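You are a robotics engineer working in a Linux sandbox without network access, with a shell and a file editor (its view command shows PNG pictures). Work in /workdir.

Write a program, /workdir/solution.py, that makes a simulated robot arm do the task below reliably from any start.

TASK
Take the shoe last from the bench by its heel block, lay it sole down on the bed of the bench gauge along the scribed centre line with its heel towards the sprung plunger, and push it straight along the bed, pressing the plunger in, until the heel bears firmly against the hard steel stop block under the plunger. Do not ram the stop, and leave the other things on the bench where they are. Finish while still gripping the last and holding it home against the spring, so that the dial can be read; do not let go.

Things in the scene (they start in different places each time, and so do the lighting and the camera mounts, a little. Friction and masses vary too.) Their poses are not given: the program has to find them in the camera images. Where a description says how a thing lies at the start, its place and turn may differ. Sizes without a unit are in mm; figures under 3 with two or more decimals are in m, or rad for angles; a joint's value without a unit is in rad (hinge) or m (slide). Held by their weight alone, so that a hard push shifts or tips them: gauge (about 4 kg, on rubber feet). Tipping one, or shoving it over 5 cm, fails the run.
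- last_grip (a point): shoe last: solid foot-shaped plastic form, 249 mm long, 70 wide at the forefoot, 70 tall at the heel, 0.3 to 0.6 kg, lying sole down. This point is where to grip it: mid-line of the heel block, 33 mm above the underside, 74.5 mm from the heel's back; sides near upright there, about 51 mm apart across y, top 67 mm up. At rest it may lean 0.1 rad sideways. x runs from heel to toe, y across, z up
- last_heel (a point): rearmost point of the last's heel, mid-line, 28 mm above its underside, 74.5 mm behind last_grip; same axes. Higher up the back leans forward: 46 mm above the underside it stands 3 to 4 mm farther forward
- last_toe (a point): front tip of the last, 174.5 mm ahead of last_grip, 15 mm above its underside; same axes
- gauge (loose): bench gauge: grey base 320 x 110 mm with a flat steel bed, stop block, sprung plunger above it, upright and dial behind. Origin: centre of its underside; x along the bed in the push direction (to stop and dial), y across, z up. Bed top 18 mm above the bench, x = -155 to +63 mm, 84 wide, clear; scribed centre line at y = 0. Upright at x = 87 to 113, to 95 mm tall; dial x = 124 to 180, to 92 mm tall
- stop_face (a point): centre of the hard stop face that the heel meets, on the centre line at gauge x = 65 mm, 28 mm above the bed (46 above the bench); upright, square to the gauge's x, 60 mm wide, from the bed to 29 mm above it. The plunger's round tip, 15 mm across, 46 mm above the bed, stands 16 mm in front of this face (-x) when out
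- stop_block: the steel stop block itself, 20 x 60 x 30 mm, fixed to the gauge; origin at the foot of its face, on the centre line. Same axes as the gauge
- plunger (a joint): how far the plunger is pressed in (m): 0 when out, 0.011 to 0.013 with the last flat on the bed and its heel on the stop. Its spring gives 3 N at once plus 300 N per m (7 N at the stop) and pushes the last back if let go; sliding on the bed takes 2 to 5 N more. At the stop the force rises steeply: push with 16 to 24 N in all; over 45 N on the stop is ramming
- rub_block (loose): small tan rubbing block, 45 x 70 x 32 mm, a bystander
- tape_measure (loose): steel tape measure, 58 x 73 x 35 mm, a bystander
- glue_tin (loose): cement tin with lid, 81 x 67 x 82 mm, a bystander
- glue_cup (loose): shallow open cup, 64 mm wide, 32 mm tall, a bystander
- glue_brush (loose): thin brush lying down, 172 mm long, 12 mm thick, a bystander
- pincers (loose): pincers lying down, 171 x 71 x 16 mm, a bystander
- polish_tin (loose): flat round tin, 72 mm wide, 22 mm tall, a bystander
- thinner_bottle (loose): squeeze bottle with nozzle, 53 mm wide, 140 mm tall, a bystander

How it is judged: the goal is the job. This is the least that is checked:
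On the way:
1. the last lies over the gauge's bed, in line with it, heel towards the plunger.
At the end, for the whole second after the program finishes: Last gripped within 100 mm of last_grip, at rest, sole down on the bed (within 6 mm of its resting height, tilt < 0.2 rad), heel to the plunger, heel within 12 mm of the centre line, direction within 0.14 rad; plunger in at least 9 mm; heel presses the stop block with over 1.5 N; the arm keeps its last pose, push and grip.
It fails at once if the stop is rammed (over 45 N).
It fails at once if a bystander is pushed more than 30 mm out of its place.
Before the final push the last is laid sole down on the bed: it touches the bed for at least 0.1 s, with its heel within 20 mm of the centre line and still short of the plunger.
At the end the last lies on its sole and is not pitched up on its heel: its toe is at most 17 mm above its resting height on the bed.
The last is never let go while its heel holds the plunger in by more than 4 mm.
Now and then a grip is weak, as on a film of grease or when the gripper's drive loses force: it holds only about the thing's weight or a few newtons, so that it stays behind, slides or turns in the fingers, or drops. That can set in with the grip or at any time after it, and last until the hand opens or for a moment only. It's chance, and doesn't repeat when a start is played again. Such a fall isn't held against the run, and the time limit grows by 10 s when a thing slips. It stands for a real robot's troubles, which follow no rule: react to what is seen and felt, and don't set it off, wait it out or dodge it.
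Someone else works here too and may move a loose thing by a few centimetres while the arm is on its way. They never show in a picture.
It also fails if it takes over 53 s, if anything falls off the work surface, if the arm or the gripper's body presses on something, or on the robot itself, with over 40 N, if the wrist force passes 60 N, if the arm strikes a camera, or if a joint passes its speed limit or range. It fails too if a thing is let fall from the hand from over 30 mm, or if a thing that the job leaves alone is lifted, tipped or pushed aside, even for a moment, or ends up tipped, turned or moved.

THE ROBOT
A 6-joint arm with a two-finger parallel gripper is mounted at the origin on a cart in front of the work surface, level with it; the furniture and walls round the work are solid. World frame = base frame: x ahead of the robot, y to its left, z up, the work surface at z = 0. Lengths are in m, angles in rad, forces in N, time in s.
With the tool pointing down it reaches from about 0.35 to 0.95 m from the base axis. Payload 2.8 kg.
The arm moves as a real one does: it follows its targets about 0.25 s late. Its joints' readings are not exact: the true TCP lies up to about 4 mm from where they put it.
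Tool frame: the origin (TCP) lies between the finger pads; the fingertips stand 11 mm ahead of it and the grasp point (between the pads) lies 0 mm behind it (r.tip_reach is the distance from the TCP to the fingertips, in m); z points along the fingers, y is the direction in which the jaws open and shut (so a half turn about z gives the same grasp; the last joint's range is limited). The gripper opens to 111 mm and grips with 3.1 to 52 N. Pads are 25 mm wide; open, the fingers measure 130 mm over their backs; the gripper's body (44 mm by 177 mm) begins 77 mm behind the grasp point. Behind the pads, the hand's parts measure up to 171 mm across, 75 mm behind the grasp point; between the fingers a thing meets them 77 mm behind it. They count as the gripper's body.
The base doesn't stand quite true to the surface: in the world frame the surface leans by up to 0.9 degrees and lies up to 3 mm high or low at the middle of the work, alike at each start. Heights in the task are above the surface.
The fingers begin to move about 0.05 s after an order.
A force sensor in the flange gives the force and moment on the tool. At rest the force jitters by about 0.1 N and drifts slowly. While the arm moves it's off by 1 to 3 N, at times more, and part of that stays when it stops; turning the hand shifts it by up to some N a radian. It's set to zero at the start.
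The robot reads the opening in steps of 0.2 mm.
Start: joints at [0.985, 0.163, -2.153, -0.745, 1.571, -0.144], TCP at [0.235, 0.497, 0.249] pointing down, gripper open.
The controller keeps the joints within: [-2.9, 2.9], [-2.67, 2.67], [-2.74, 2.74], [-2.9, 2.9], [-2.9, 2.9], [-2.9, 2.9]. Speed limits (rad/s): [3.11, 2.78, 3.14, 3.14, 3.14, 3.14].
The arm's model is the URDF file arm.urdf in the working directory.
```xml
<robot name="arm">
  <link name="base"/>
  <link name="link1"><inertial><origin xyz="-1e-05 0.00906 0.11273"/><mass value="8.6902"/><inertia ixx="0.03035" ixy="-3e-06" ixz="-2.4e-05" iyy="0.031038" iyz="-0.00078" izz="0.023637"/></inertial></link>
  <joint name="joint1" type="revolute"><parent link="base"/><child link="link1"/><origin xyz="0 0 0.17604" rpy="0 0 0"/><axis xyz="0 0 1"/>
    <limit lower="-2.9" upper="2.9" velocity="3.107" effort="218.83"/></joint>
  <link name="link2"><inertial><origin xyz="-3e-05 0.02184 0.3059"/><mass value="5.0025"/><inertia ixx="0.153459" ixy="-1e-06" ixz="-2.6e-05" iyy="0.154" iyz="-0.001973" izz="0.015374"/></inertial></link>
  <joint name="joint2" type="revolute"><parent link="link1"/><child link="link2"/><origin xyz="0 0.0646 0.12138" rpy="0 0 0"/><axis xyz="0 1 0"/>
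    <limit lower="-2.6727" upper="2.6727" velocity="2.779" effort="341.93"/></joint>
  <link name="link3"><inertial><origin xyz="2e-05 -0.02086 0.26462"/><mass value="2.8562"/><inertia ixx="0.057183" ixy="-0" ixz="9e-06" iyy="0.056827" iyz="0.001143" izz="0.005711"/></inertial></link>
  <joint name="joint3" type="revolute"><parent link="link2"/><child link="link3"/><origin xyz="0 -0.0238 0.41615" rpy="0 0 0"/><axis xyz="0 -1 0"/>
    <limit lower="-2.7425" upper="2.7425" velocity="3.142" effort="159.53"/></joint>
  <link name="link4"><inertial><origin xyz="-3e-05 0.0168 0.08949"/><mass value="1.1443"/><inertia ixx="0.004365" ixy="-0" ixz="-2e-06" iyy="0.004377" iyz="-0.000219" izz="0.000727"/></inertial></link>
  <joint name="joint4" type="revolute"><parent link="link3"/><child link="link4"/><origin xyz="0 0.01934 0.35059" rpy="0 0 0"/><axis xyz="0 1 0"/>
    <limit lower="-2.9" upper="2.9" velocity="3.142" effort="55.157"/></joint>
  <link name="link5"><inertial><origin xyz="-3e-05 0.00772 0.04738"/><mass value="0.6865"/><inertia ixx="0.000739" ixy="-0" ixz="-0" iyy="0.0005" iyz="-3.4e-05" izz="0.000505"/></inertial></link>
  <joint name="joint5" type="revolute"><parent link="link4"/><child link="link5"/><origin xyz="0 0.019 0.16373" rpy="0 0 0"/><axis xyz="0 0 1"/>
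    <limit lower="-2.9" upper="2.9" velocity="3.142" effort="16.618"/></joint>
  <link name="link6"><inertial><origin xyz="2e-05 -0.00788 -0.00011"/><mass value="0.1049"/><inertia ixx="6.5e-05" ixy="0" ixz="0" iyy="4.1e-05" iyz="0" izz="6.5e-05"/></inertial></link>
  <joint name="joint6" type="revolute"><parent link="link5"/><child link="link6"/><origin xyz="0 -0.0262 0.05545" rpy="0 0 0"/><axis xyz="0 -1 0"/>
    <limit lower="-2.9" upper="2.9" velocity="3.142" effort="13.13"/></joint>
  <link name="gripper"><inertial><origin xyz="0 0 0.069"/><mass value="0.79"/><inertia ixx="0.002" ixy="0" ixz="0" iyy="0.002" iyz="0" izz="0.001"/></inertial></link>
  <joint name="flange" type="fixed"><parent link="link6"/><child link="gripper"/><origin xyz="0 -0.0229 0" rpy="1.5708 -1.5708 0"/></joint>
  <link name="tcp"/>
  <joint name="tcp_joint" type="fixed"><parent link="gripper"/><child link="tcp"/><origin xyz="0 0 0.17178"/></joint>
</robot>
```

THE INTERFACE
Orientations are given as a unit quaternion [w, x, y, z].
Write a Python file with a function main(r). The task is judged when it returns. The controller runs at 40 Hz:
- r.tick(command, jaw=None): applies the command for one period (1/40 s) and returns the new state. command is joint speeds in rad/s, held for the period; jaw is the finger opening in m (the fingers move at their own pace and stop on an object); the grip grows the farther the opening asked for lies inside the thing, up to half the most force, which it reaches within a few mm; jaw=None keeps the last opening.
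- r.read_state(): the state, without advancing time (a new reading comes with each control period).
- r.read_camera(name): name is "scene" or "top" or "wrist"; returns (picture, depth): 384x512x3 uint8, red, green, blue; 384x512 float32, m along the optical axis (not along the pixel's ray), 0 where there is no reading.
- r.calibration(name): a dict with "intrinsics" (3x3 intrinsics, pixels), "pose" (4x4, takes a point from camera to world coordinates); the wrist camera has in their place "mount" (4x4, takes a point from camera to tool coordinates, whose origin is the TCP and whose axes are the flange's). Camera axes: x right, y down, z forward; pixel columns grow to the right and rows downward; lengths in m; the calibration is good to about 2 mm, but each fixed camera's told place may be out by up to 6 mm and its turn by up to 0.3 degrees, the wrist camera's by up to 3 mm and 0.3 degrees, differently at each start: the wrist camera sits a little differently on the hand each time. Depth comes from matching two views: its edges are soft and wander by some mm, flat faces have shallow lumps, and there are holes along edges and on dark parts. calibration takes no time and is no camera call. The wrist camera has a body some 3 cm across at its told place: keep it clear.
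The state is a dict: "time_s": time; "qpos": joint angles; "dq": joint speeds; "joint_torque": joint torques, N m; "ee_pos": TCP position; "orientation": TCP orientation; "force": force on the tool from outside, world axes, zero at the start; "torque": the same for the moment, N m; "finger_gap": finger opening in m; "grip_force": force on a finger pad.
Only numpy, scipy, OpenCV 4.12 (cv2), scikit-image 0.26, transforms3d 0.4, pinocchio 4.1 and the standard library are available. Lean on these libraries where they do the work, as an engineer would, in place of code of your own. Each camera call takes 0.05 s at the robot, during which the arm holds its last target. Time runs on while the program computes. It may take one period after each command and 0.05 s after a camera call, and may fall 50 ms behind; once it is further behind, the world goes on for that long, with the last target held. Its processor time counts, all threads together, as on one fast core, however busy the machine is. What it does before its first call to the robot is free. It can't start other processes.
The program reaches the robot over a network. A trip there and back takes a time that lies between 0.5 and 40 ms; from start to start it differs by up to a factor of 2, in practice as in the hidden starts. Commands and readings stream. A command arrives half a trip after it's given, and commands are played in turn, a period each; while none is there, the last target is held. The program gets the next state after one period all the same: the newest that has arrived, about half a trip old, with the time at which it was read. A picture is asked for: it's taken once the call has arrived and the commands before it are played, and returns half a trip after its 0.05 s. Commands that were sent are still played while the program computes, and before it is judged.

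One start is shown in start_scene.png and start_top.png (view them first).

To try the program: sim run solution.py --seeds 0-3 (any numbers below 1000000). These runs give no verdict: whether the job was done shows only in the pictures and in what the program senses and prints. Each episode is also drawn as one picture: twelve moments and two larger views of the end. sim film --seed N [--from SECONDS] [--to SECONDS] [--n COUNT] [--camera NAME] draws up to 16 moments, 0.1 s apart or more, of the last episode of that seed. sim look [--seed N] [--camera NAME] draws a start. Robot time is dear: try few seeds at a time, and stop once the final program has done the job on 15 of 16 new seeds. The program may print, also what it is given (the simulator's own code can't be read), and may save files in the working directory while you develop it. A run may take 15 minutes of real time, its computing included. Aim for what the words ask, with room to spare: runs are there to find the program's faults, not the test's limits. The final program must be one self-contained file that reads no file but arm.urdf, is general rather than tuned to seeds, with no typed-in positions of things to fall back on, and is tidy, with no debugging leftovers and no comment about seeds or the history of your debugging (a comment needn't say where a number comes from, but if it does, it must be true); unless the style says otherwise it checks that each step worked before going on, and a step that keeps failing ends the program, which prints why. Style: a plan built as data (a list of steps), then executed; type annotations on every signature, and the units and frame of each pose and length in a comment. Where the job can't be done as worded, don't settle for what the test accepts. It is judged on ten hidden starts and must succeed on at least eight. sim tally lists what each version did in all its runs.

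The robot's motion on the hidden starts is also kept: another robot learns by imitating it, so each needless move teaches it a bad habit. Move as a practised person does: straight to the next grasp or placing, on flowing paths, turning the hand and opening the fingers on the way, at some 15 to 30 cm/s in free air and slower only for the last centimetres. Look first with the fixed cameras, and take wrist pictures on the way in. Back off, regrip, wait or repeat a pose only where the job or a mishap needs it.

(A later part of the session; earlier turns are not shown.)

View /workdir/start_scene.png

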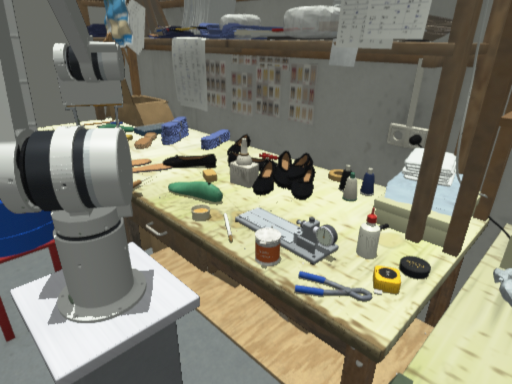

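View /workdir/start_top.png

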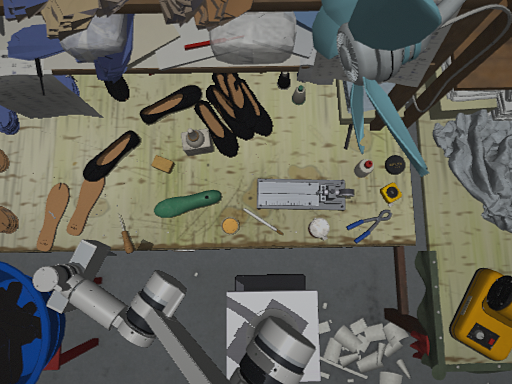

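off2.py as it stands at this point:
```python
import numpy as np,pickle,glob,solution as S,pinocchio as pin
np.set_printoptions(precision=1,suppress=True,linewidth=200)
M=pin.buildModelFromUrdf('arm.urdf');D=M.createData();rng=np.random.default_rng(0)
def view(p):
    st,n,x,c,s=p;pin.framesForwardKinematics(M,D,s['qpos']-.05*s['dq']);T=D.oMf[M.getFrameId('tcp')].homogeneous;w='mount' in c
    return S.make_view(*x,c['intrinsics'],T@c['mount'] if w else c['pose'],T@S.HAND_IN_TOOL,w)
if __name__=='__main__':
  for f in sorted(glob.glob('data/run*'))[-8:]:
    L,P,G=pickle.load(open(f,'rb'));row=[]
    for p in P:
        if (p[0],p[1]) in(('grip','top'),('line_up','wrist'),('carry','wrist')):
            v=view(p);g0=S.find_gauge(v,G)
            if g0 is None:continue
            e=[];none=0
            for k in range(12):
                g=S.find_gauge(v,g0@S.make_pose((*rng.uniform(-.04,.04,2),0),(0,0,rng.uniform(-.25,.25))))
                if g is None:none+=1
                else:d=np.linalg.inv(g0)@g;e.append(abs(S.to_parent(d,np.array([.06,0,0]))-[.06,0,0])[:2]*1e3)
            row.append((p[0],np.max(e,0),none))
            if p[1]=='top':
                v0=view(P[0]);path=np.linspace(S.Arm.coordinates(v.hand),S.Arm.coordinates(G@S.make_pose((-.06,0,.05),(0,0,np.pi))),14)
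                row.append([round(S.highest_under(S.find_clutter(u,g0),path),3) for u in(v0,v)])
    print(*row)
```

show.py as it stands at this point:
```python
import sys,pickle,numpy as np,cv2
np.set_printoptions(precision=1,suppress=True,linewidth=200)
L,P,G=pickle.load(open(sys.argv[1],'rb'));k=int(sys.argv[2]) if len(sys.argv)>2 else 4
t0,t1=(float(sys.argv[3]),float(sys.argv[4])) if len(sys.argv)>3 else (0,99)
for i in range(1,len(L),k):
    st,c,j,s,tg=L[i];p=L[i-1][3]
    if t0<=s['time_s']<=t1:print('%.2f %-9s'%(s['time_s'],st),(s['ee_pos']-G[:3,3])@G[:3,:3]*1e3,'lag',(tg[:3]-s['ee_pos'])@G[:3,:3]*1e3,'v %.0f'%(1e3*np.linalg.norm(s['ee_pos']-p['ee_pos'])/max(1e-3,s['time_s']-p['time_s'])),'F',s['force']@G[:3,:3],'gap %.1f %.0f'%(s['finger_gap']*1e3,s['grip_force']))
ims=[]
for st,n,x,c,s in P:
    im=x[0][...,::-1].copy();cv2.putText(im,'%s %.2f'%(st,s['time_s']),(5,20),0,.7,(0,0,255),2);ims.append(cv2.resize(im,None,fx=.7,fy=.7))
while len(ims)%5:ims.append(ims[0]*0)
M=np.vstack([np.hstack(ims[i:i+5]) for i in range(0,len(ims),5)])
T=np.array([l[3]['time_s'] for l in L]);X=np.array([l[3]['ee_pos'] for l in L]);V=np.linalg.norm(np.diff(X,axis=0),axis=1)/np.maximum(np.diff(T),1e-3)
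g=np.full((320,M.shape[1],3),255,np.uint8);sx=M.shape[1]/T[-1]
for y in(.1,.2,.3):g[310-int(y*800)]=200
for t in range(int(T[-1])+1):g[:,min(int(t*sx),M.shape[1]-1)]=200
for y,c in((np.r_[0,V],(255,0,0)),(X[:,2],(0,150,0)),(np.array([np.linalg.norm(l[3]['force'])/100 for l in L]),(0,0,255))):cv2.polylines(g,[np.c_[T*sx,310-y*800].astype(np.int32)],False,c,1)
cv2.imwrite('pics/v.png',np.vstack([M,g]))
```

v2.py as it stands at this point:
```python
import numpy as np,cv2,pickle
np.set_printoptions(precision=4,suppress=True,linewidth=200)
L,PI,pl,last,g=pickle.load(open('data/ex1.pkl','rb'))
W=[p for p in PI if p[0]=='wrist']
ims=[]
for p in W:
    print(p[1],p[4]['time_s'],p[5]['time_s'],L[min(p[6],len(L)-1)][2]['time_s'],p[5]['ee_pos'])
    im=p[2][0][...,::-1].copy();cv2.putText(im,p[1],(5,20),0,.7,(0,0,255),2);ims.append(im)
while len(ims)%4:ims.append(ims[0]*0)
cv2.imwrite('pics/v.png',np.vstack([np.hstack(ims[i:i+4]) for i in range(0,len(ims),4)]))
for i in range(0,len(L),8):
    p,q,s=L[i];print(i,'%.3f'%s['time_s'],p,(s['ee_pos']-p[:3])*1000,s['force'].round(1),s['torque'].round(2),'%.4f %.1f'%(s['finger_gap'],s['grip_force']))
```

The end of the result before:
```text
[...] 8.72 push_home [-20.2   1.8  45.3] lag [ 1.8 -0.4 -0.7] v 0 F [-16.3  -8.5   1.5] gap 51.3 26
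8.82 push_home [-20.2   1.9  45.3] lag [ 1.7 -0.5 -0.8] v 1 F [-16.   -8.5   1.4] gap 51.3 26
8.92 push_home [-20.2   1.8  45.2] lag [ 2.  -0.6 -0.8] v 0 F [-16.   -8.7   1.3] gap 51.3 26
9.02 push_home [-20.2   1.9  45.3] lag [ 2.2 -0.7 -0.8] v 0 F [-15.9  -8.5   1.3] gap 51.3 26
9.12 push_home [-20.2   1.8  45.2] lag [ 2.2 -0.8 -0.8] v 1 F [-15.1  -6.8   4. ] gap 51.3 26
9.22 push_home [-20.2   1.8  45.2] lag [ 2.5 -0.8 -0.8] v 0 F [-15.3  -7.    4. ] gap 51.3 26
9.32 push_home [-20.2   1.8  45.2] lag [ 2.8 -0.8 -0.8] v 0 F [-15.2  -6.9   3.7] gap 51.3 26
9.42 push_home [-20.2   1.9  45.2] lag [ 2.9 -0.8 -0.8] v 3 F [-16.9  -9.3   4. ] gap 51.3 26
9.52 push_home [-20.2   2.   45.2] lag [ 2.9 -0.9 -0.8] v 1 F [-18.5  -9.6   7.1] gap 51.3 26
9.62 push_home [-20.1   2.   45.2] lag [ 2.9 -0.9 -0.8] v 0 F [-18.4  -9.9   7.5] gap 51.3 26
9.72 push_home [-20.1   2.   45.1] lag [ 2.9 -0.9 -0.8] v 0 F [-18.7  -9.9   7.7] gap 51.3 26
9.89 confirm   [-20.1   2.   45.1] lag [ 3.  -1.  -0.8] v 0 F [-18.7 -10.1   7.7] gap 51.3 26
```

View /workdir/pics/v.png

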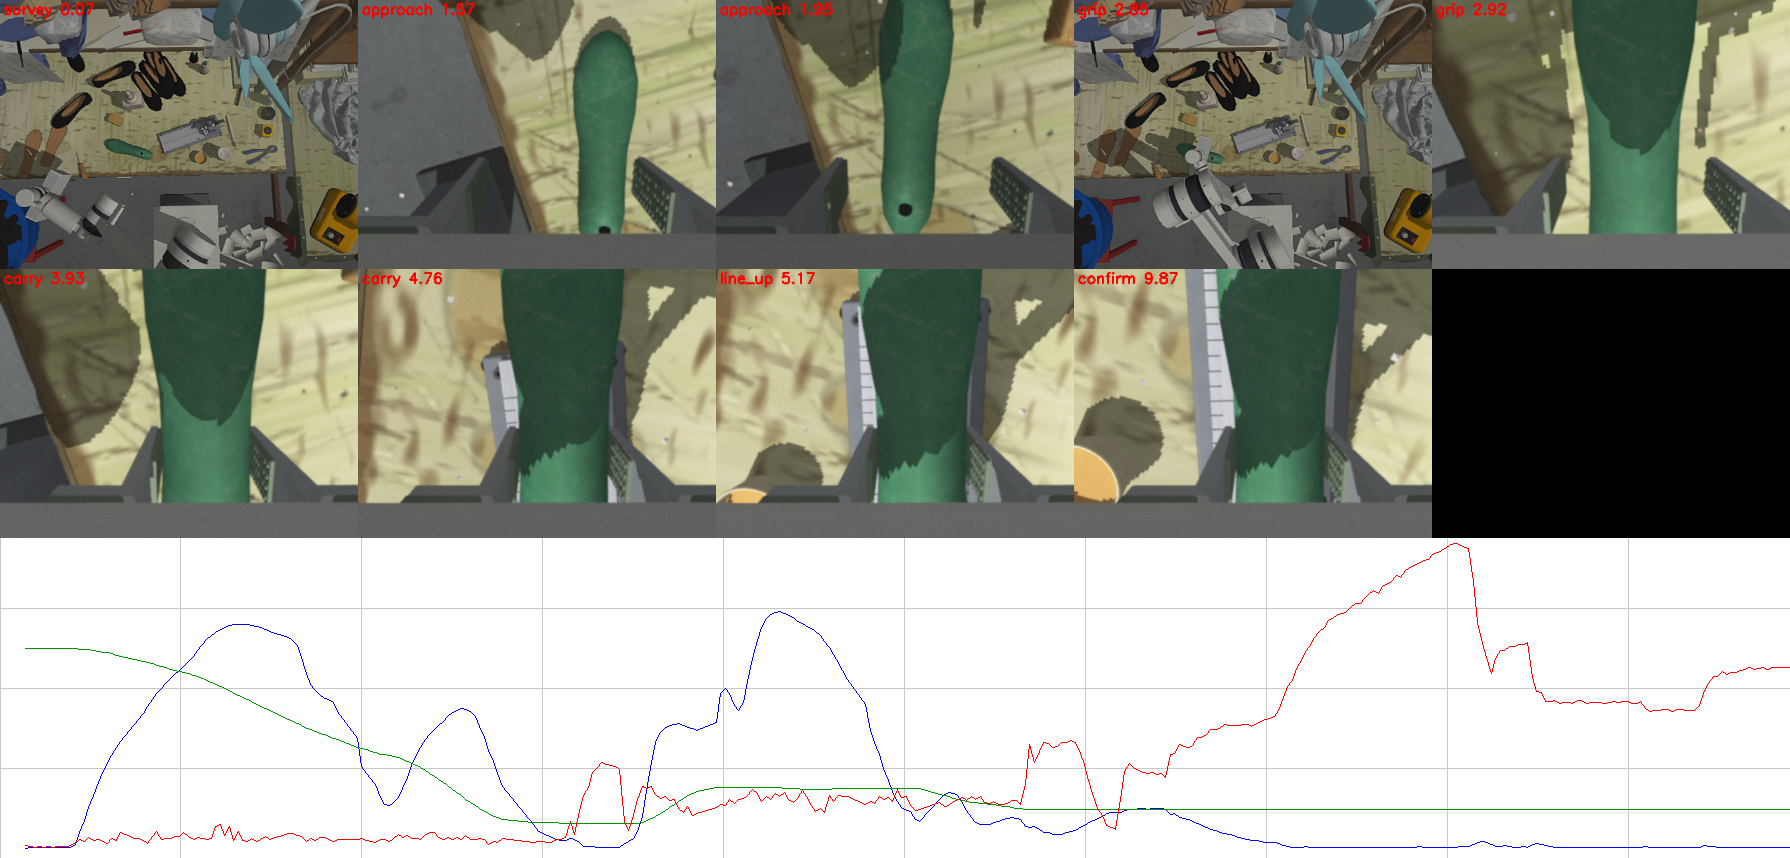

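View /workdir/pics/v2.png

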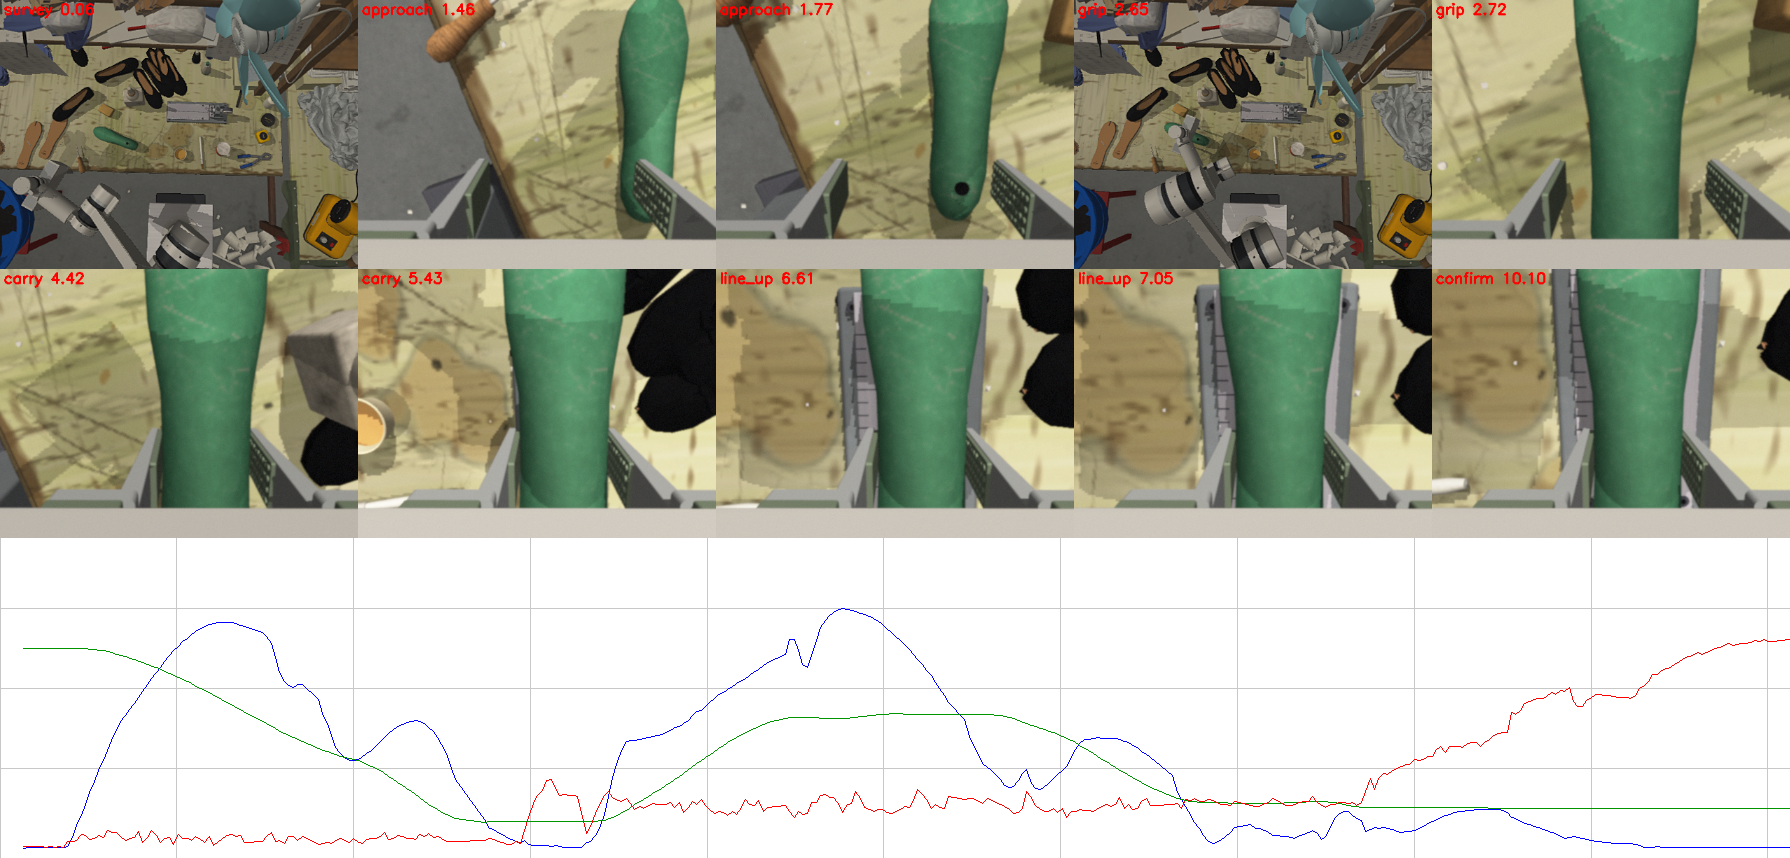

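```bash
cd /workdir; cat > off3.py <<'E'
from off2 import *
import cv2,types,sys
ims=[]
for f in sorted(glob.glob('data/run*')):
    L,P,G=pickle.load(open(f,'rb'));v0=view(P[0]);g=S.find_gauge(v0);p=[p for p in P if p[:2]==('grip','top')][0];v=view(p)
    C=np.vstack([S.find_clutter(v0,g),S.find_clutter(v,g)]);job=S.Job(types.SimpleNamespace(goal=S.Arm.coordinates(v.hand)),gauge=g,clutter=C,last_in_hand=S.make_pose(-S.GRASP))
    fl,st=S.plan_sweep(job,job.hand_over_bed(S.HOVER_X,.008));print(f[-12:],round(fl,3),[round(s.duration,2) for s in st])
    if fl>.035:
        im=np.zeros((500,700,3),np.uint8);px=lambda Q:np.c_[450-Q[:,1]*1000,850-Q[:,0]*1000].astype(int)
        o=np.argsort(C[:,2]);col=cv2.applyColorMap(np.clip(C[o,2]/.15*255,0,255).astype(np.uint8),cv2.COLORMAP_TURBO)[:,0]
        for q,c in zip(px(C[o]),col):cv2.circle(im,tuple(map(int,q)),2,tuple(map(int,c)),-1)
        for t in np.linspace(0,st[0].duration,8):
            a=job.arm.goal+sum(s.at(t) for s in st);T=S.make_pose(a[:3],(0,0,a[5]));O=np.r_[np.c_[S.SECTIONS[:,:2],0*S.SECTIONS[:,0]],(np.c_[S.SECTIONS[:,:2],0*S.SECTIONS[:,0]]*[1,-1,1])[::-1]]-S.GRASP
            cv2.polylines(im,[px(S.to_parent(T,O)).astype(np.int32)],True,(255,255,255))
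        cv2.putText(im,'%s %.3f'%(f[-12:],fl),(5,20),0,.7,(0,0,255),2);ims.append(im)
ims=ims[-6:]
while len(ims)%3 or not ims:ims.append(np.zeros((500,700,3),np.uint8))
cv2.imwrite('pics/v.png',np.vstack([np.hstack(ims[i:i+3]) for i in range(0,len(ims),3)]))
E
OMP_NUM_THREADS=1 python off3.py 2>&1 | tail -32
```

View /workdir/pics/v.png

```text
5542.129.pkl 0.015 [np.float64(1.54), np.float64(1.54)]
5545.590.pkl 0.019 [np.float64(1.81), np.float64(1.81)]
5548.377.pkl 0.022 [np.float64(2.19), np.float64(1.53)]
5897.283.pkl 0.016 [np.float64(1.95), np.float64(1.95)]
5897.714.pkl 0.013 [np.float64(1.1), np.float64(1.1)]
5900.323.pkl 0.017 [np.float64(1.65), np.float64(1.65)]
5902.333.pkl 0.022 [np.float64(2.21), np.float64(1.55)]
5978.325.pkl 0.013 [np.float64(1.1), np.float64(1.1)]
5978.827.pkl 0.016 [np.float64(1.95), np.float64(1.95)]
5980.931.pkl 0.019 [np.float64(1.7), np.float64(1.7)]
5981.552.pkl 0.017 [np.float64(1.66), np.float64(1.66)]
6043.247.pkl 0.02 [np.float64(1.78), np.float64(1.78)]
6045.300.pkl 0.012 [np.float64(1.39), np.float64(1.39)]
6048.742.pkl 0.034 [np.float64(1.54), np.float64(1.54)]
6161.688.pkl 0.032 [np.float64(1.54), np.float64(1.54)]
6163.463.pkl 0.012 [np.float64(1.39), np.float64(1.39)]
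6207.254.pkl 0.02 [np.float64(1.77), np.float64(1.77)]
6265.521.pkl 0.02 [np.float64(1.86), np.float64(1.86)]
6265.564.pkl 0.037 [np.float64(2.22), np.float64(2.22)]
6266.950.pkl 0.019 [np.float64(1.33), np.float64(1.33)]
6268.237.pkl 0.104 [np.float64(1.98), np.float64(1.98)]
6291.426.pkl 0.014 [np.float64(1.35), np.float64(1.35)]
6291.553.pkl 0.025 [np.float64(1.39), np.float64(1.39)]
6292.446.pkl 0.019 [np.float64(1.61), np.float64(1.61)]
6294.605.pkl 0.024 [np.float64(1.8), np.float64(1.8)]
6316.782.pkl 0.01 [np.float64(1.75), np.float64(1.75)]
6316.979.pkl 0.023 [np.float64(1.79), np.float64(1.79)]
6319.098.pkl 0.022 [np.float64(1.34), np.float64(1.34)]
6319.613.pkl 0.029 [np.float64(1.44), np.float64(1.44)]
```

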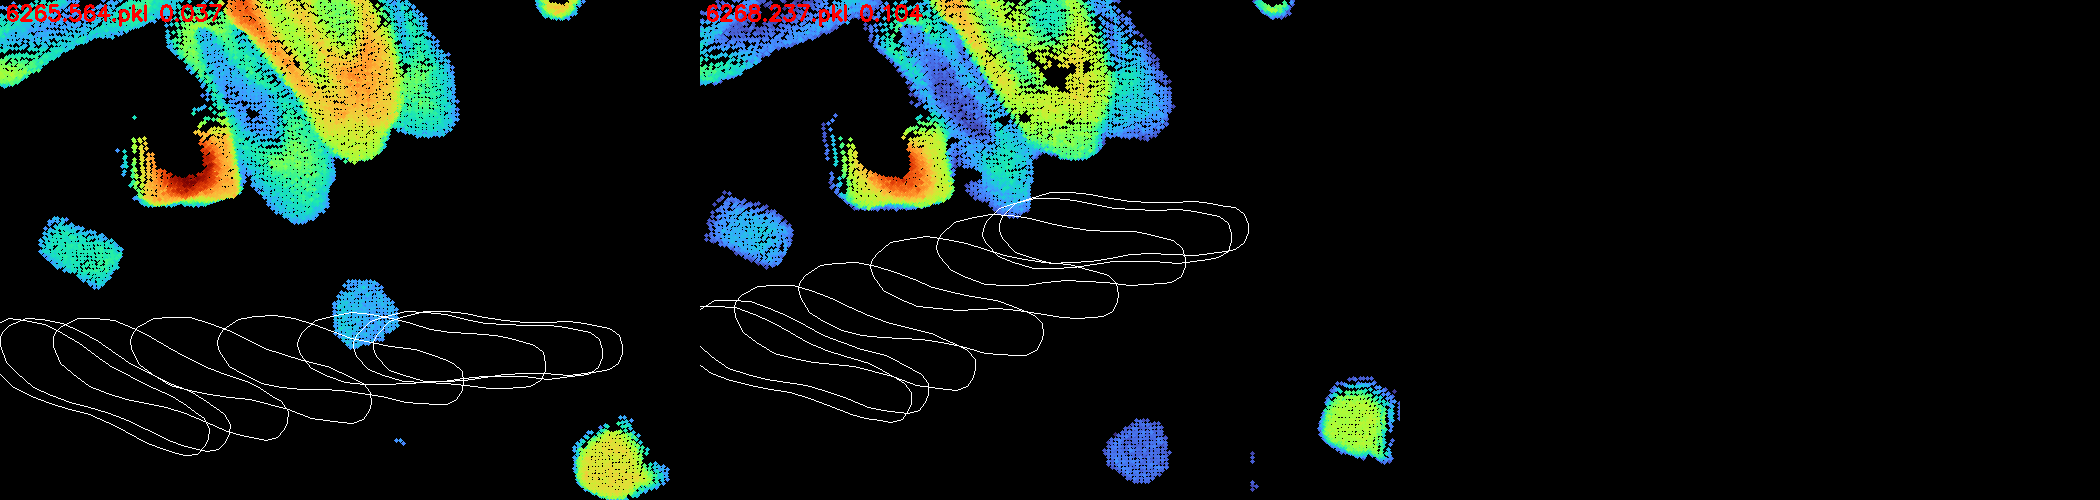

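```bash
cd /workdir; python show.py data/run_1799226265.564.pkl 3 5.2 7; sim film --seed 21 --from 5.0 --to 7.2 --n 9 --camera top; cat > off4.py <<'E'
from off2 import *
for f in sorted(glob.glob('data/run*')):
    L,P,G=pickle.load(open(f,'rb'));v0=view(P[0]);g=S.find_gauge(v0);C=S.to_local(g,S.find_clutter(v0,g));C=C[C[:,2]>.022];r=[]
    for hx in(.022,.03,.038,.065):
        O=np.c_[hx-.0745-S.SURFACE[:,0],S.SURFACE[:,1]];r.append(S.cKDTree(O).query(C[:,:2])[0].min()*1e3)
    print(f[-12:],np.array(r))
E
python off4.py
```

View /workdir/pics/v.png

```text
5.28 carry     [-96.2  -2.1  91.1] lag [28.4  2.7 -3.4] v 138 F [ 0.1  0.2 -3.6] gap 50.1 26
5.36 carry     [-87.6  -1.1  91. ] lag [ 21.8   0.7 -10.3] v 103 F [-0.5  0.8 -1.9] gap 50.1 26
5.43 carry     [-81.5  -0.9  88.7] lag [ 16.5  -0.3 -16.5] v 82 F [-1.8 -0.4 -1. ] gap 50.1 26
5.51 carry     [-76.2  -1.   84.7] lag [ 11.2  -0.4 -20.2] v 87 F [-1.2 -1.  -2.9] gap 50.1 26
5.65 lay_down  [-70.1   1.5  78.2] lag [  5.6  -2.8 -20.1] v 58 F [-1.1 -0.2 -2.6] gap 50.1 26
5.72 lay_down  [-68.5   2.5  74.7] lag [  4.8  -3.8 -20. ] v 61 F [-0.5  0.6 -2. ] gap 50.1 26
5.80 lay_down  [-67.9   1.5  69. ] lag [  5.1  -2.9 -17.7] v 83 F [ 0.2  0.6 -2.7] gap 50.1 26
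5.88 lay_down  [-67.    0.3  63.1] lag [  5.2  -1.7 -14.1] v 81 F [-0.2  0.2 -3.1] gap 50.1 26
5.95 lay_down  [-65.8  -0.8  57.7] lag [ 5.1 -0.6 -9.5] v 73 F [-0.1 -0.7 -0.5] gap 50.1 26
6.03 lay_down  [-64.5  -2.   53. ] lag [ 5.   0.6 -5.1] v 62 F [-0.3 -0.9 -0.6] gap 50.1 26
6.10 push_home [-62.8  -1.2  51.1] lag [ 4.7 -0.2 -3.3] v 32 F [-1.2  0.8  0.7] gap 50.1 26
6.17 push_home [-61.7  -0.9  50. ] lag [ 5.8 -0.5 -2.2] v 26 F [-4.7 -4.8 24.7] gap 50.1 26
6.25 push_home [-60.5   0.1  50. ] lag [ 7.8 -1.3 -2.1] v 19 F [-5.4 -3.2 23.9] gap 50.1 26
6.33 push_home [-59.1   0.6  50. ] lag [10.2 -1.5 -2. ] v 21 F [-5.9 -2.  22.9] gap 50.1 26
6.40 push_home [-57.1   0.9  50. ] lag [12.  -1.6 -1.9] v 30 F [-6.2 -1.4 22.3] gap 50.1 26
6.47 push_home [-54.2   1.1  50.1] lag [12.9 -1.6 -1.8] v 41 F [-5.2 -0.4 20. ] gap 50.1 26
6.55 push_home [-50.8   1.3  50.1] lag [13.4 -1.7 -1.8] v 47 F [-4.7  0.3 17.5] gap 50.1 26
6.62 push_home [-47.2   1.3  50. ] lag [13.5 -1.7 -1.7] v 49 F [-4.4 -0.7 13.1] gap 50.1 26
6.70 push_home [-43.5   1.5  50. ] lag [13.4 -1.9 -1.7] v 52 F [-3.3 -0.5 11.6] gap 50.1 26
6.78 push_home [-39.6   1.6  50. ] lag [12.1 -2.  -1.7] v 51 F [-3.2 -0.8  8.2] gap 50.1 26
6.85 push_home [-35.7   1.7  50. ] lag [10.  -2.1 -1.8] v 50 F [-2.9 -0.4  6.5] gap 50.1 26
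6.92 push_home [-32.7   1.8  50. ] lag [ 8.2 -2.2 -1.7] v 38 F [-7.  -1.   6.9] gap 50.1 26
7.00 push_home [-30.3   1.8  49.9] lag [ 6.9 -2.2 -1.7] v 30 F [-8.5 -1.2  9.6] gap 50.1 26
picture: /workdir/pics/part_0_21.png
5542.129.pkl [67.1 67.1 67.  70.3]
5545.590.pkl [52.3 54.4 57.1 67.1]
5548.377.pkl [64.7 63.3 62.  58.9]
5897.283.pkl [68.6 70.6 72.7 81.4]
5897.714.pkl [72.4 71.8 71.3 71.7]
5900.323.pkl [40.4 42.5 44.6 54. ]
5902.333.pkl [64.7 63.3 62.  58.9]
5978.325.pkl [72.4 71.8 71.3 71.7]
5978.827.pkl [68.6 70.6 72.7 81.4]
5980.931.pkl [41.6 43.8 46.6 56.8]
5981.552.pkl [40.4 42.5 44.6 54. ]
6043.247.pkl [55.8 57.9 59.9 69. ]
6045.300.pkl [71.9 70.6 69.2 66.2]
6048.742.pkl [10.3 13.1 15.8 33.5]
6161.688.pkl [10.3 13.1 15.8 33.5]
6163.463.pkl [71.9 70.6 69.2 66.2]
6207.254.pkl [55.8 57.9 59.9 69. ]
6265.521.pkl [77.7 79.8 81.9 90.6]
6265.564.pkl [ 5.7 11.4 17.5 41.9]
6266.950.pkl [88.9 87.5 86.5 84.9]
6268.237.pkl [ 0.1  0.2  0.6 19.4]
6291.426.pkl [62.8 61.5 60.2 58.2]
6291.553.pkl [64.9 64.9 64.8 61.7]
6292.446.pkl [23.9 26.6 29.3 42.3]
6294.605.pkl [84.3 86.6 89.3 99.7]
6316.782.pkl [56.3 59.1 62.4 78.6]
6316.979.pkl [34.7 37.6 40.5 56.2]
6319.098.pkl [74.2 72.9 71.6 69.5]
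6319.613.pkl [51.2 52.6 53.8 60.7]
```

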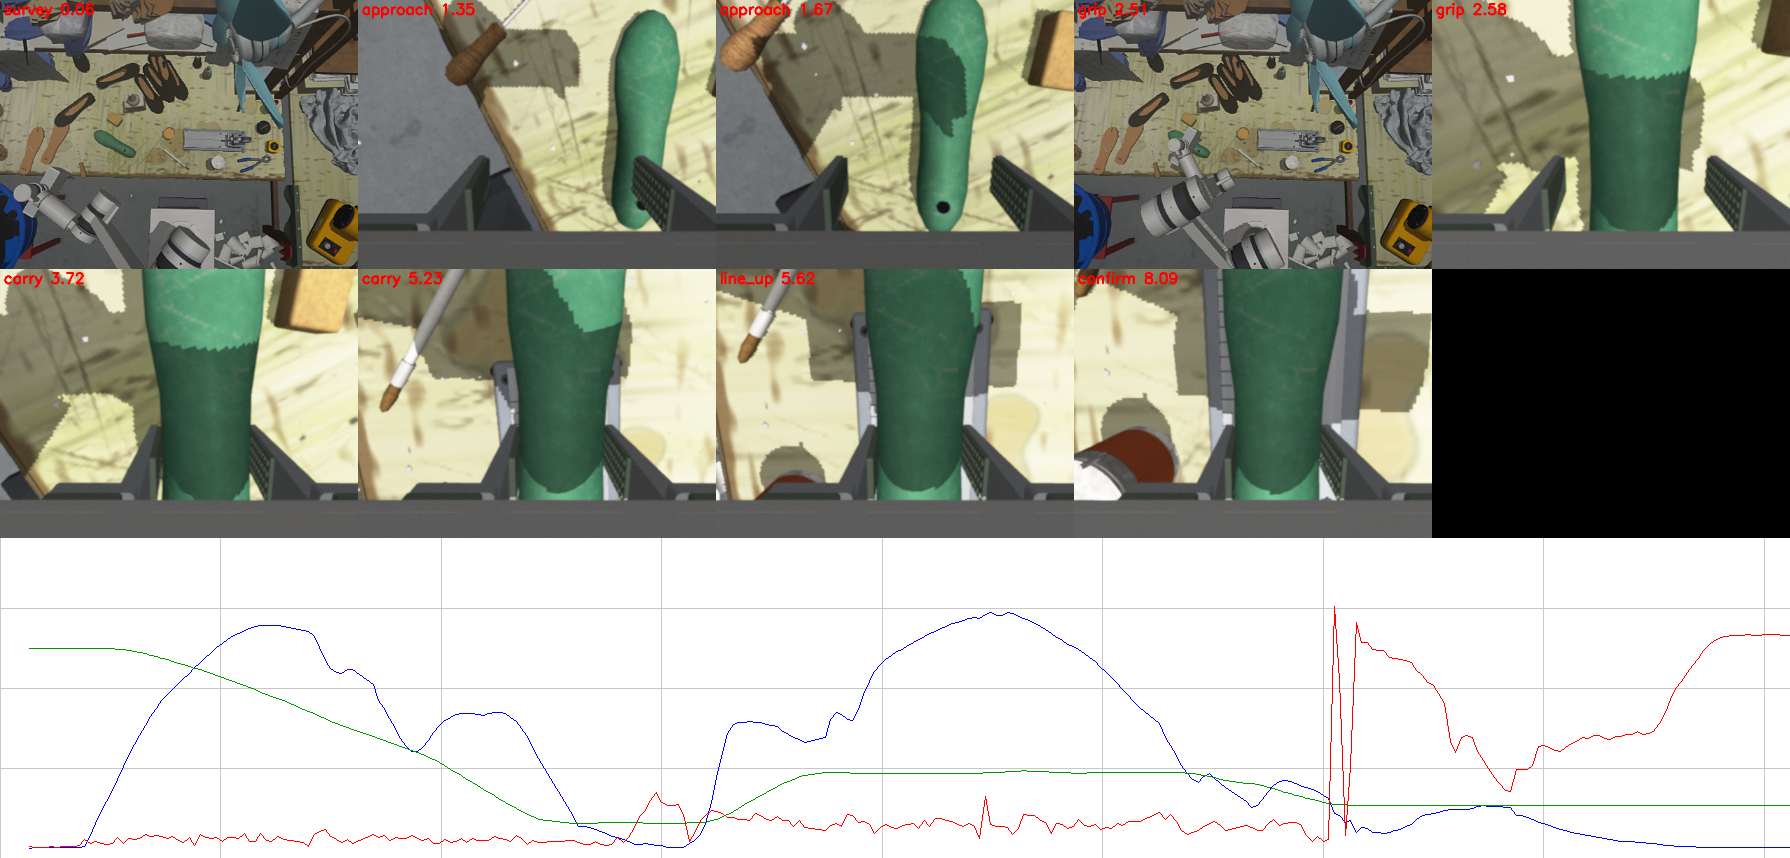

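```bash
cd /workdir; grep -A16 -E '^seed (21):' out.txt; python show.py data/run_1799226265.564.pkl 2 2.8 5.3; python - <<'E'
import pickle,glob,numpy as np
for f in sorted(glob.glob('data/run*')):
    L,P,G=pickle.load(open(f,'rb'));g=[l[3]['finger_gap']*1e3 for l in L if l[0] in('carry','line_up','lay_down','push_home')]
    i=[k for k,l in enumerate(L) if l[0]=='push_home'][0];print(f[-12:],'gap %.1f %.1f'%(g[0],g[-1]),'vz %.0f'%((L[i-3][3]['ee_pos'][2]-L[i-1][3]['ee_pos'][2])/.05e-3),'Fz %.0f'%max(l[3]['force'][2] for l in L[i-3:i+10]),'x %.0f'%((L[i][3]['ee_pos']-G[:3,3])@G[:3,0]*1e3+86))
E
```

```text
seed 21: ran (9.43 s, 0.05 s of it while the program computed)
  peaks (forces smoothed over 0.04 s; joint_speed as a share of its limit): {'wrist_N': 26.01, 'joint_speed': 0.31}
  printed:
       0.06 survey last 451.3 323.0 49.3 | -0.226 0.042 1.153   inhand -64.3 -270.0 -199.7 | -0.226 0.040 0.024
       0.11 survey GAUGE 503.4 -150.7 15.2 | -0.002 0.004 -1.585
       1.35 approach last 441.5 317.1 37.0 | -0.122 -0.001 1.110   inhand -47.1 -100.6 -144.9 | -0.121 0.001 -0.034
       1.67 approach last 441.6 316.2 36.4 | -0.125 0.002 1.119   inhand -31.3 -33.5 -110.5 | -0.119 0.003 -0.026
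       2.51 grip GAUGE 503.1 -149.9 15.0 | -0.003 0.004 -1.591
       2.58 grip last 440.4 317.0 35.7 | -0.111 0.002 1.112   inhand -8.2 2.3 5.7 | 0.006 -0.009 -0.003
       3.72 carry last 448.9 306.2 97.6 | -0.081 0.008 1.158   inhand -11.5 0.0 5.0 | 0.050 0.015 0.013
       5.23 carry last 494.9 -55.9 94.5 | -0.180 0.014 1.522   inhand -12.8 1.2 0.7 | -0.170 0.028 0.016
       5.23 carry GAUGE 499.4 -154.8 3.3 | -0.002 -0.003 -1.584
       5.62 line_up last 498.5 -93.8 83.7 | -0.074 0.003 1.554   inhand -12.7 1.4 0.6 | -0.163 0.026 0.013
       5.62 line_up GAUGE 499.4 -154.0 2.5 | -0.007 -0.002 -1.578
       8.09 confirm last 500.6 -144.1 53.8 | -0.012 -0.006 1.562   inhand -13.1 1.5 1.0 | -0.179 0.021 0.011
       8.09 confirm GAUGE 500.1 -154.0 3.0 | -0.003 -0.003 -1.577
    The last is home: push 20.9 N, heel -0.4 mm from the stop and +0.2 mm off the line, skew -0.00, roll -0.01, pitch -0.01 rad
2.83 grip      [-481.3  -53.4   29.6] lag [-0.7 -1.2 -2. ] v 11 F [0.3 0.3 0.6] gap 53.4 0
2.88 grip      [-481.6  -53.4   29.5] lag [ 0.1 -0.   0.1] v 5 F [ 1.3 -0.2  2.2] gap 51.5 26
2.92 carry     [-481.9  -53.3   29.4] lag [ 0.4 -0.1  1.1] v 6 F [ 2.1 -0.2  4.2] gap 51.5 26
2.98 carry     [-482.1  -53.3   29.4] lag [ 0.6 -0.1  4.2] v 4 F [ 2.6 -0.6  6.4] gap 51.5 26
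3.02 carry     [-482.1  -53.2   29.4] lag [ 0.7 -0.2  8.8] v 1 F [ 1.5 -0.7  5.1] gap 51.5 26
3.08 carry     [-482.1  -53.2   29.4] lag [ 0.7 -0.2 15. ] v 0 F [ 1.7 -0.7  5.1] gap 51.5 26
3.12 carry     [-482.2  -53.2   29.6] lag [ 0.7 -0.3 22.2] v 5 F [-0.1  0.6 -0.4] gap 51.5 26
3.17 carry     [-481.9  -53.7   29.9] lag [ 1.   0.3 29.6] v 17 F [ 0.5  0.4 -3.4] gap 51.5 26
3.23 carry     [-481.8  -53.8   32. ] lag [ 2.5  0.6 35.5] v 56 F [-0.   0.3 -4.6] gap 51.5 26
3.27 carry     [-482.3  -53.    37.1] lag [ 5.6  0.1 38. ] v 118 F [ 0.2  0.9 -4.2] gap 51.5 26
3.33 carry     [-483.1  -51.6   44.3] lag [ 9.9 -0.9 37.4] v 154 F [ 0.6  0.5 -3.7] gap 51.5 26
3.38 carry     [-483.5  -50.9   52.1] lag [14.8 -1.  34.9] v 157 F [-0.1  0.3 -3.6] gap 51.5 26
3.42 carry     [-483.5  -50.9   60. ] lag [20.2 -0.2 30.7] v 157 F [-1.1  0.5 -4.2] gap 51.5 26
3.48 carry     [-482.9  -51.1   67.7] lag [26.   0.8 24.7] v 155 F [-1.9  0.3 -3. ] gap 51.5 26
3.52 carry     [-480.9  -50.8   75. ] lag [31.2  1.4 17.5] v 151 F [-0.8 -0.8 -3.8] gap 51.5 26
3.58 carry     [-478.   -50.2   81.6] lag [36.3  1.9 11. ] v 142 F [-1.2  0.6 -3.2] gap 51.5 26
3.62 carry     [-473.9  -49.4   87. ] lag [41.1  2.3  5.6] v 135 F [-1.2  0.2 -3.2] gap 51.5 26
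3.74 carry     [-459.4  -47.7   93. ] lag [46.7  3.3 -0.5] v 138 F [-1.3  0.3 -1.7] gap 51.5 26
3.79 carry     [-451.1  -47.5   92.8] lag [55.3  5.4 -0.3] v 170 F [ 0.4  0.4 -3. ] gap 51.5 26
3.84 carry     [-442.9  -47.5   91.9] lag [59.1  6.9  0.5] v 161 F [ 0.5 -0.7 -4.1] gap 51.5 26
3.89 carry     [-434.7  -46.6   91.8] lag [63.4  7.7  0.6] v 174 F [-1.1 -0.5 -3. ] gap 51.5 26
3.94 carry     [-424.8  -45.2   91.8] lag [66.5  8.   0.6] v 208 F [-1.4 -1.5 -2.1] gap 51.5 26
3.99 carry     [-413.6  -43.7   91.7] lag [68.8  8.3  0.6] v 229 F [-1.2 -0.  -2.3] gap 51.5 26
4.04 carry     [-401.9  -42.    91.6] lag [70.9  8.4  0.7] v 241 F [-0.2 -1.1 -2.3] gap 51.5 26
4.09 carry     [-389.7  -40.1   91.6] lag [72.8  8.4  0.6] v 249 F [ 1.2 -0.2 -2.5] gap 51.5 26
4.14 carry     [-377.1  -38.3   91.6] lag [74.5  8.4  0.6] v 257 F [ 0.2  0.6 -3. ] gap 51.5 26
4.19 carry     [-364.1  -36.3   91.6] lag [76.   8.5  0.6] v 264 F [ 0.1  0.5 -3.3] gap 51.5 26
4.24 carry     [-350.8  -34.4   91.5] lag [77.1  8.4  0.6] v 271 F [-0.6  1.2 -3.5] gap 51.5 26
4.29 carry     [-337.1  -32.4   91.5] lag [78.   8.4  0.6] v 277 F [-0.2  1.2 -3.2] gap 51.5 26
4.34 carry     [-323.2  -30.4   91.4] lag [78.5  8.3  0.6] v 282 F [-1.9 -0.1 -2.2] gap 51.5 26
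4.39 carry     [-309.   -28.4   91.4] lag [78.7  8.2  0.6] v 287 F [ 0.  -0.6 -3. ] gap 51.5 26
4.44 carry     [-294.8  -26.3   91.4] lag [78.5  7.9  0.5] v 287 F [0.2 0.7 0.9] gap 51.0 24
4.49 carry     [-280.4  -23.9   91.8] lag [77.9  7.4  0.1] v 294 F [ 1.   2.4 -1.5] gap 50.1 26
4.54 carry     [-266.1  -21.2   92.6] lag [77.1  6.4 -0.7] v 290 F [ 0.3  0.4 -2.6] gap 50.1 26
4.59 carry     [-251.8  -18.2   93.6] lag [75.7  5.1 -1.8] v 293 F [-0.8 -0.3 -1.5] gap 50.1 26
4.64 carry     [-237.6  -16.    93.9] lag [74.   4.6 -2. ] v 287 F [-2.2  0.5 -3.5] gap 50.1 26
4.69 carry     [-223.5  -14.7   93.5] lag [71.9  4.9 -1.7] v 281 F [-0.8 -0.5 -4. ] gap 50.1 26
4.74 carry     [-209.8  -14.1   92.9] lag [69.5  5.8 -1.1] v 273 F [-1.   0.7 -2.9] gap 50.1 26
4.79 carry     [-196.6  -14.1   91.9] lag [67.   7.3 -0.2] v 263 F [ 1.2  0.2 -2.7] gap 50.1 26
4.84 carry     [-183.8  -13.7   91.2] lag [64.1  8.2  0.5] v 254 F [ 0.5  0.2 -2.3] gap 50.1 26
4.89 carry     [-171.4  -12.3   91.1] lag [60.9  8.   0.6] v 248 F [-1.1 -0.8 -3.3] gap 50.1 26
4.94 carry     [-159.4  -10.5   91.2] lag [57.4  7.3  0.5] v 238 F [-1.4 -0.1 -2.3] gap 50.1 26
4.99 carry     [-148.1   -8.9   91.2] lag [53.6  6.7  0.4] v 226 F [ 0.4  0.4 -2.3] gap 50.1 26
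5.04 carry     [-137.4   -7.5   91.2] lag [49.6  6.2  0.4] v 213 F [-0.9  0.3 -2.2] gap 50.1 26
5.09 carry     [-127.4   -6.2   91.2] lag [45.4  5.6  0.4] v 198 F [-1.1  0.6 -2.6] gap 50.1 26
5.14 carry     [-118.1   -5.    91.2] lag [41.   5.1  0.4] v 183 F [-1.8  0.7 -2.6] gap 50.1 26
5.26 carry     [-99.6  -2.6  91.1] lag [29.4  3.4 -0.5] v 156 F [-1.6 -0.6 -4.1] gap 50.1 26
5542.129.pkl gap 51.3 51.3 vz 2 Fz 10 x 34
5545.590.pkl gap 51.3 51.3 vz 4 Fz 15 x 35
5548.377.pkl gap 51.5 51.5 vz 1 Fz 9 x 33
5897.283.pkl gap 51.3 51.3 vz 2 Fz 5 x 30
5897.714.pkl gap 51.6 51.6 vz 3 Fz 10 x 32
5900.323.pkl gap 51.1 51.1 vz 3 Fz 9 x 31
5902.333.pkl gap 51.6 50.8 vz 2 Fz 10 x 30
5978.325.pkl gap 51.6 51.6 vz 47 Fz 17 x 24
5978.827.pkl gap 51.3 51.3 vz 6 Fz 7 x 26
5980.931.pkl gap 51.5 51.5 vz 13 Fz 8 x 26
5981.552.pkl gap 51.3 51.3 vz 10 Fz 8 x 26
6043.247.pkl gap 51.0 51.1 vz 12 Fz 10 x 24
6045.300.pkl gap 52.0 51.3 vz 16 Fz 7 x 26
6048.742.pkl gap 51.3 51.3 vz 18 Fz 21 x 24
6161.688.pkl gap 51.3 51.1 vz 17 Fz 6 x 26
6163.463.pkl gap 52.0 51.0 vz 16 Fz 10 x 25
6207.254.pkl gap 51.1 50.6 vz 8 Fz 6 x 27
6265.521.pkl gap 51.3 51.3 vz 15 Fz 8 x 26
6265.564.pkl gap 51.5 50.1 vz 48 Fz 29 x 23
6266.950.pkl gap 51.3 51.3 vz 29 Fz 13 x 26
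6268.237.pkl gap 51.1 51.1 vz 23 Fz 9 x 24
6291.426.pkl gap 51.1 51.1 vz 1 Fz 10 x 28
6291.553.pkl gap 51.6 51.6 vz 1 Fz 9 x 30
6292.446.pkl gap 51.3 51.3 vz 19 Fz 8 x 24
6294.605.pkl gap 51.3 51.3 vz 13 Fz 7 x 25
6316.782.pkl gap 51.5 51.5 vz 8 Fz 7 x 26
6316.979.pkl gap 51.1 51.1 vz 26 Fz 14 x 23
6319.098.pkl gap 51.1 51.1 vz 11 Fz 8 x 24
6319.613.pkl gap 51.8 51.8 vz 8 Fz 12 x 27
```

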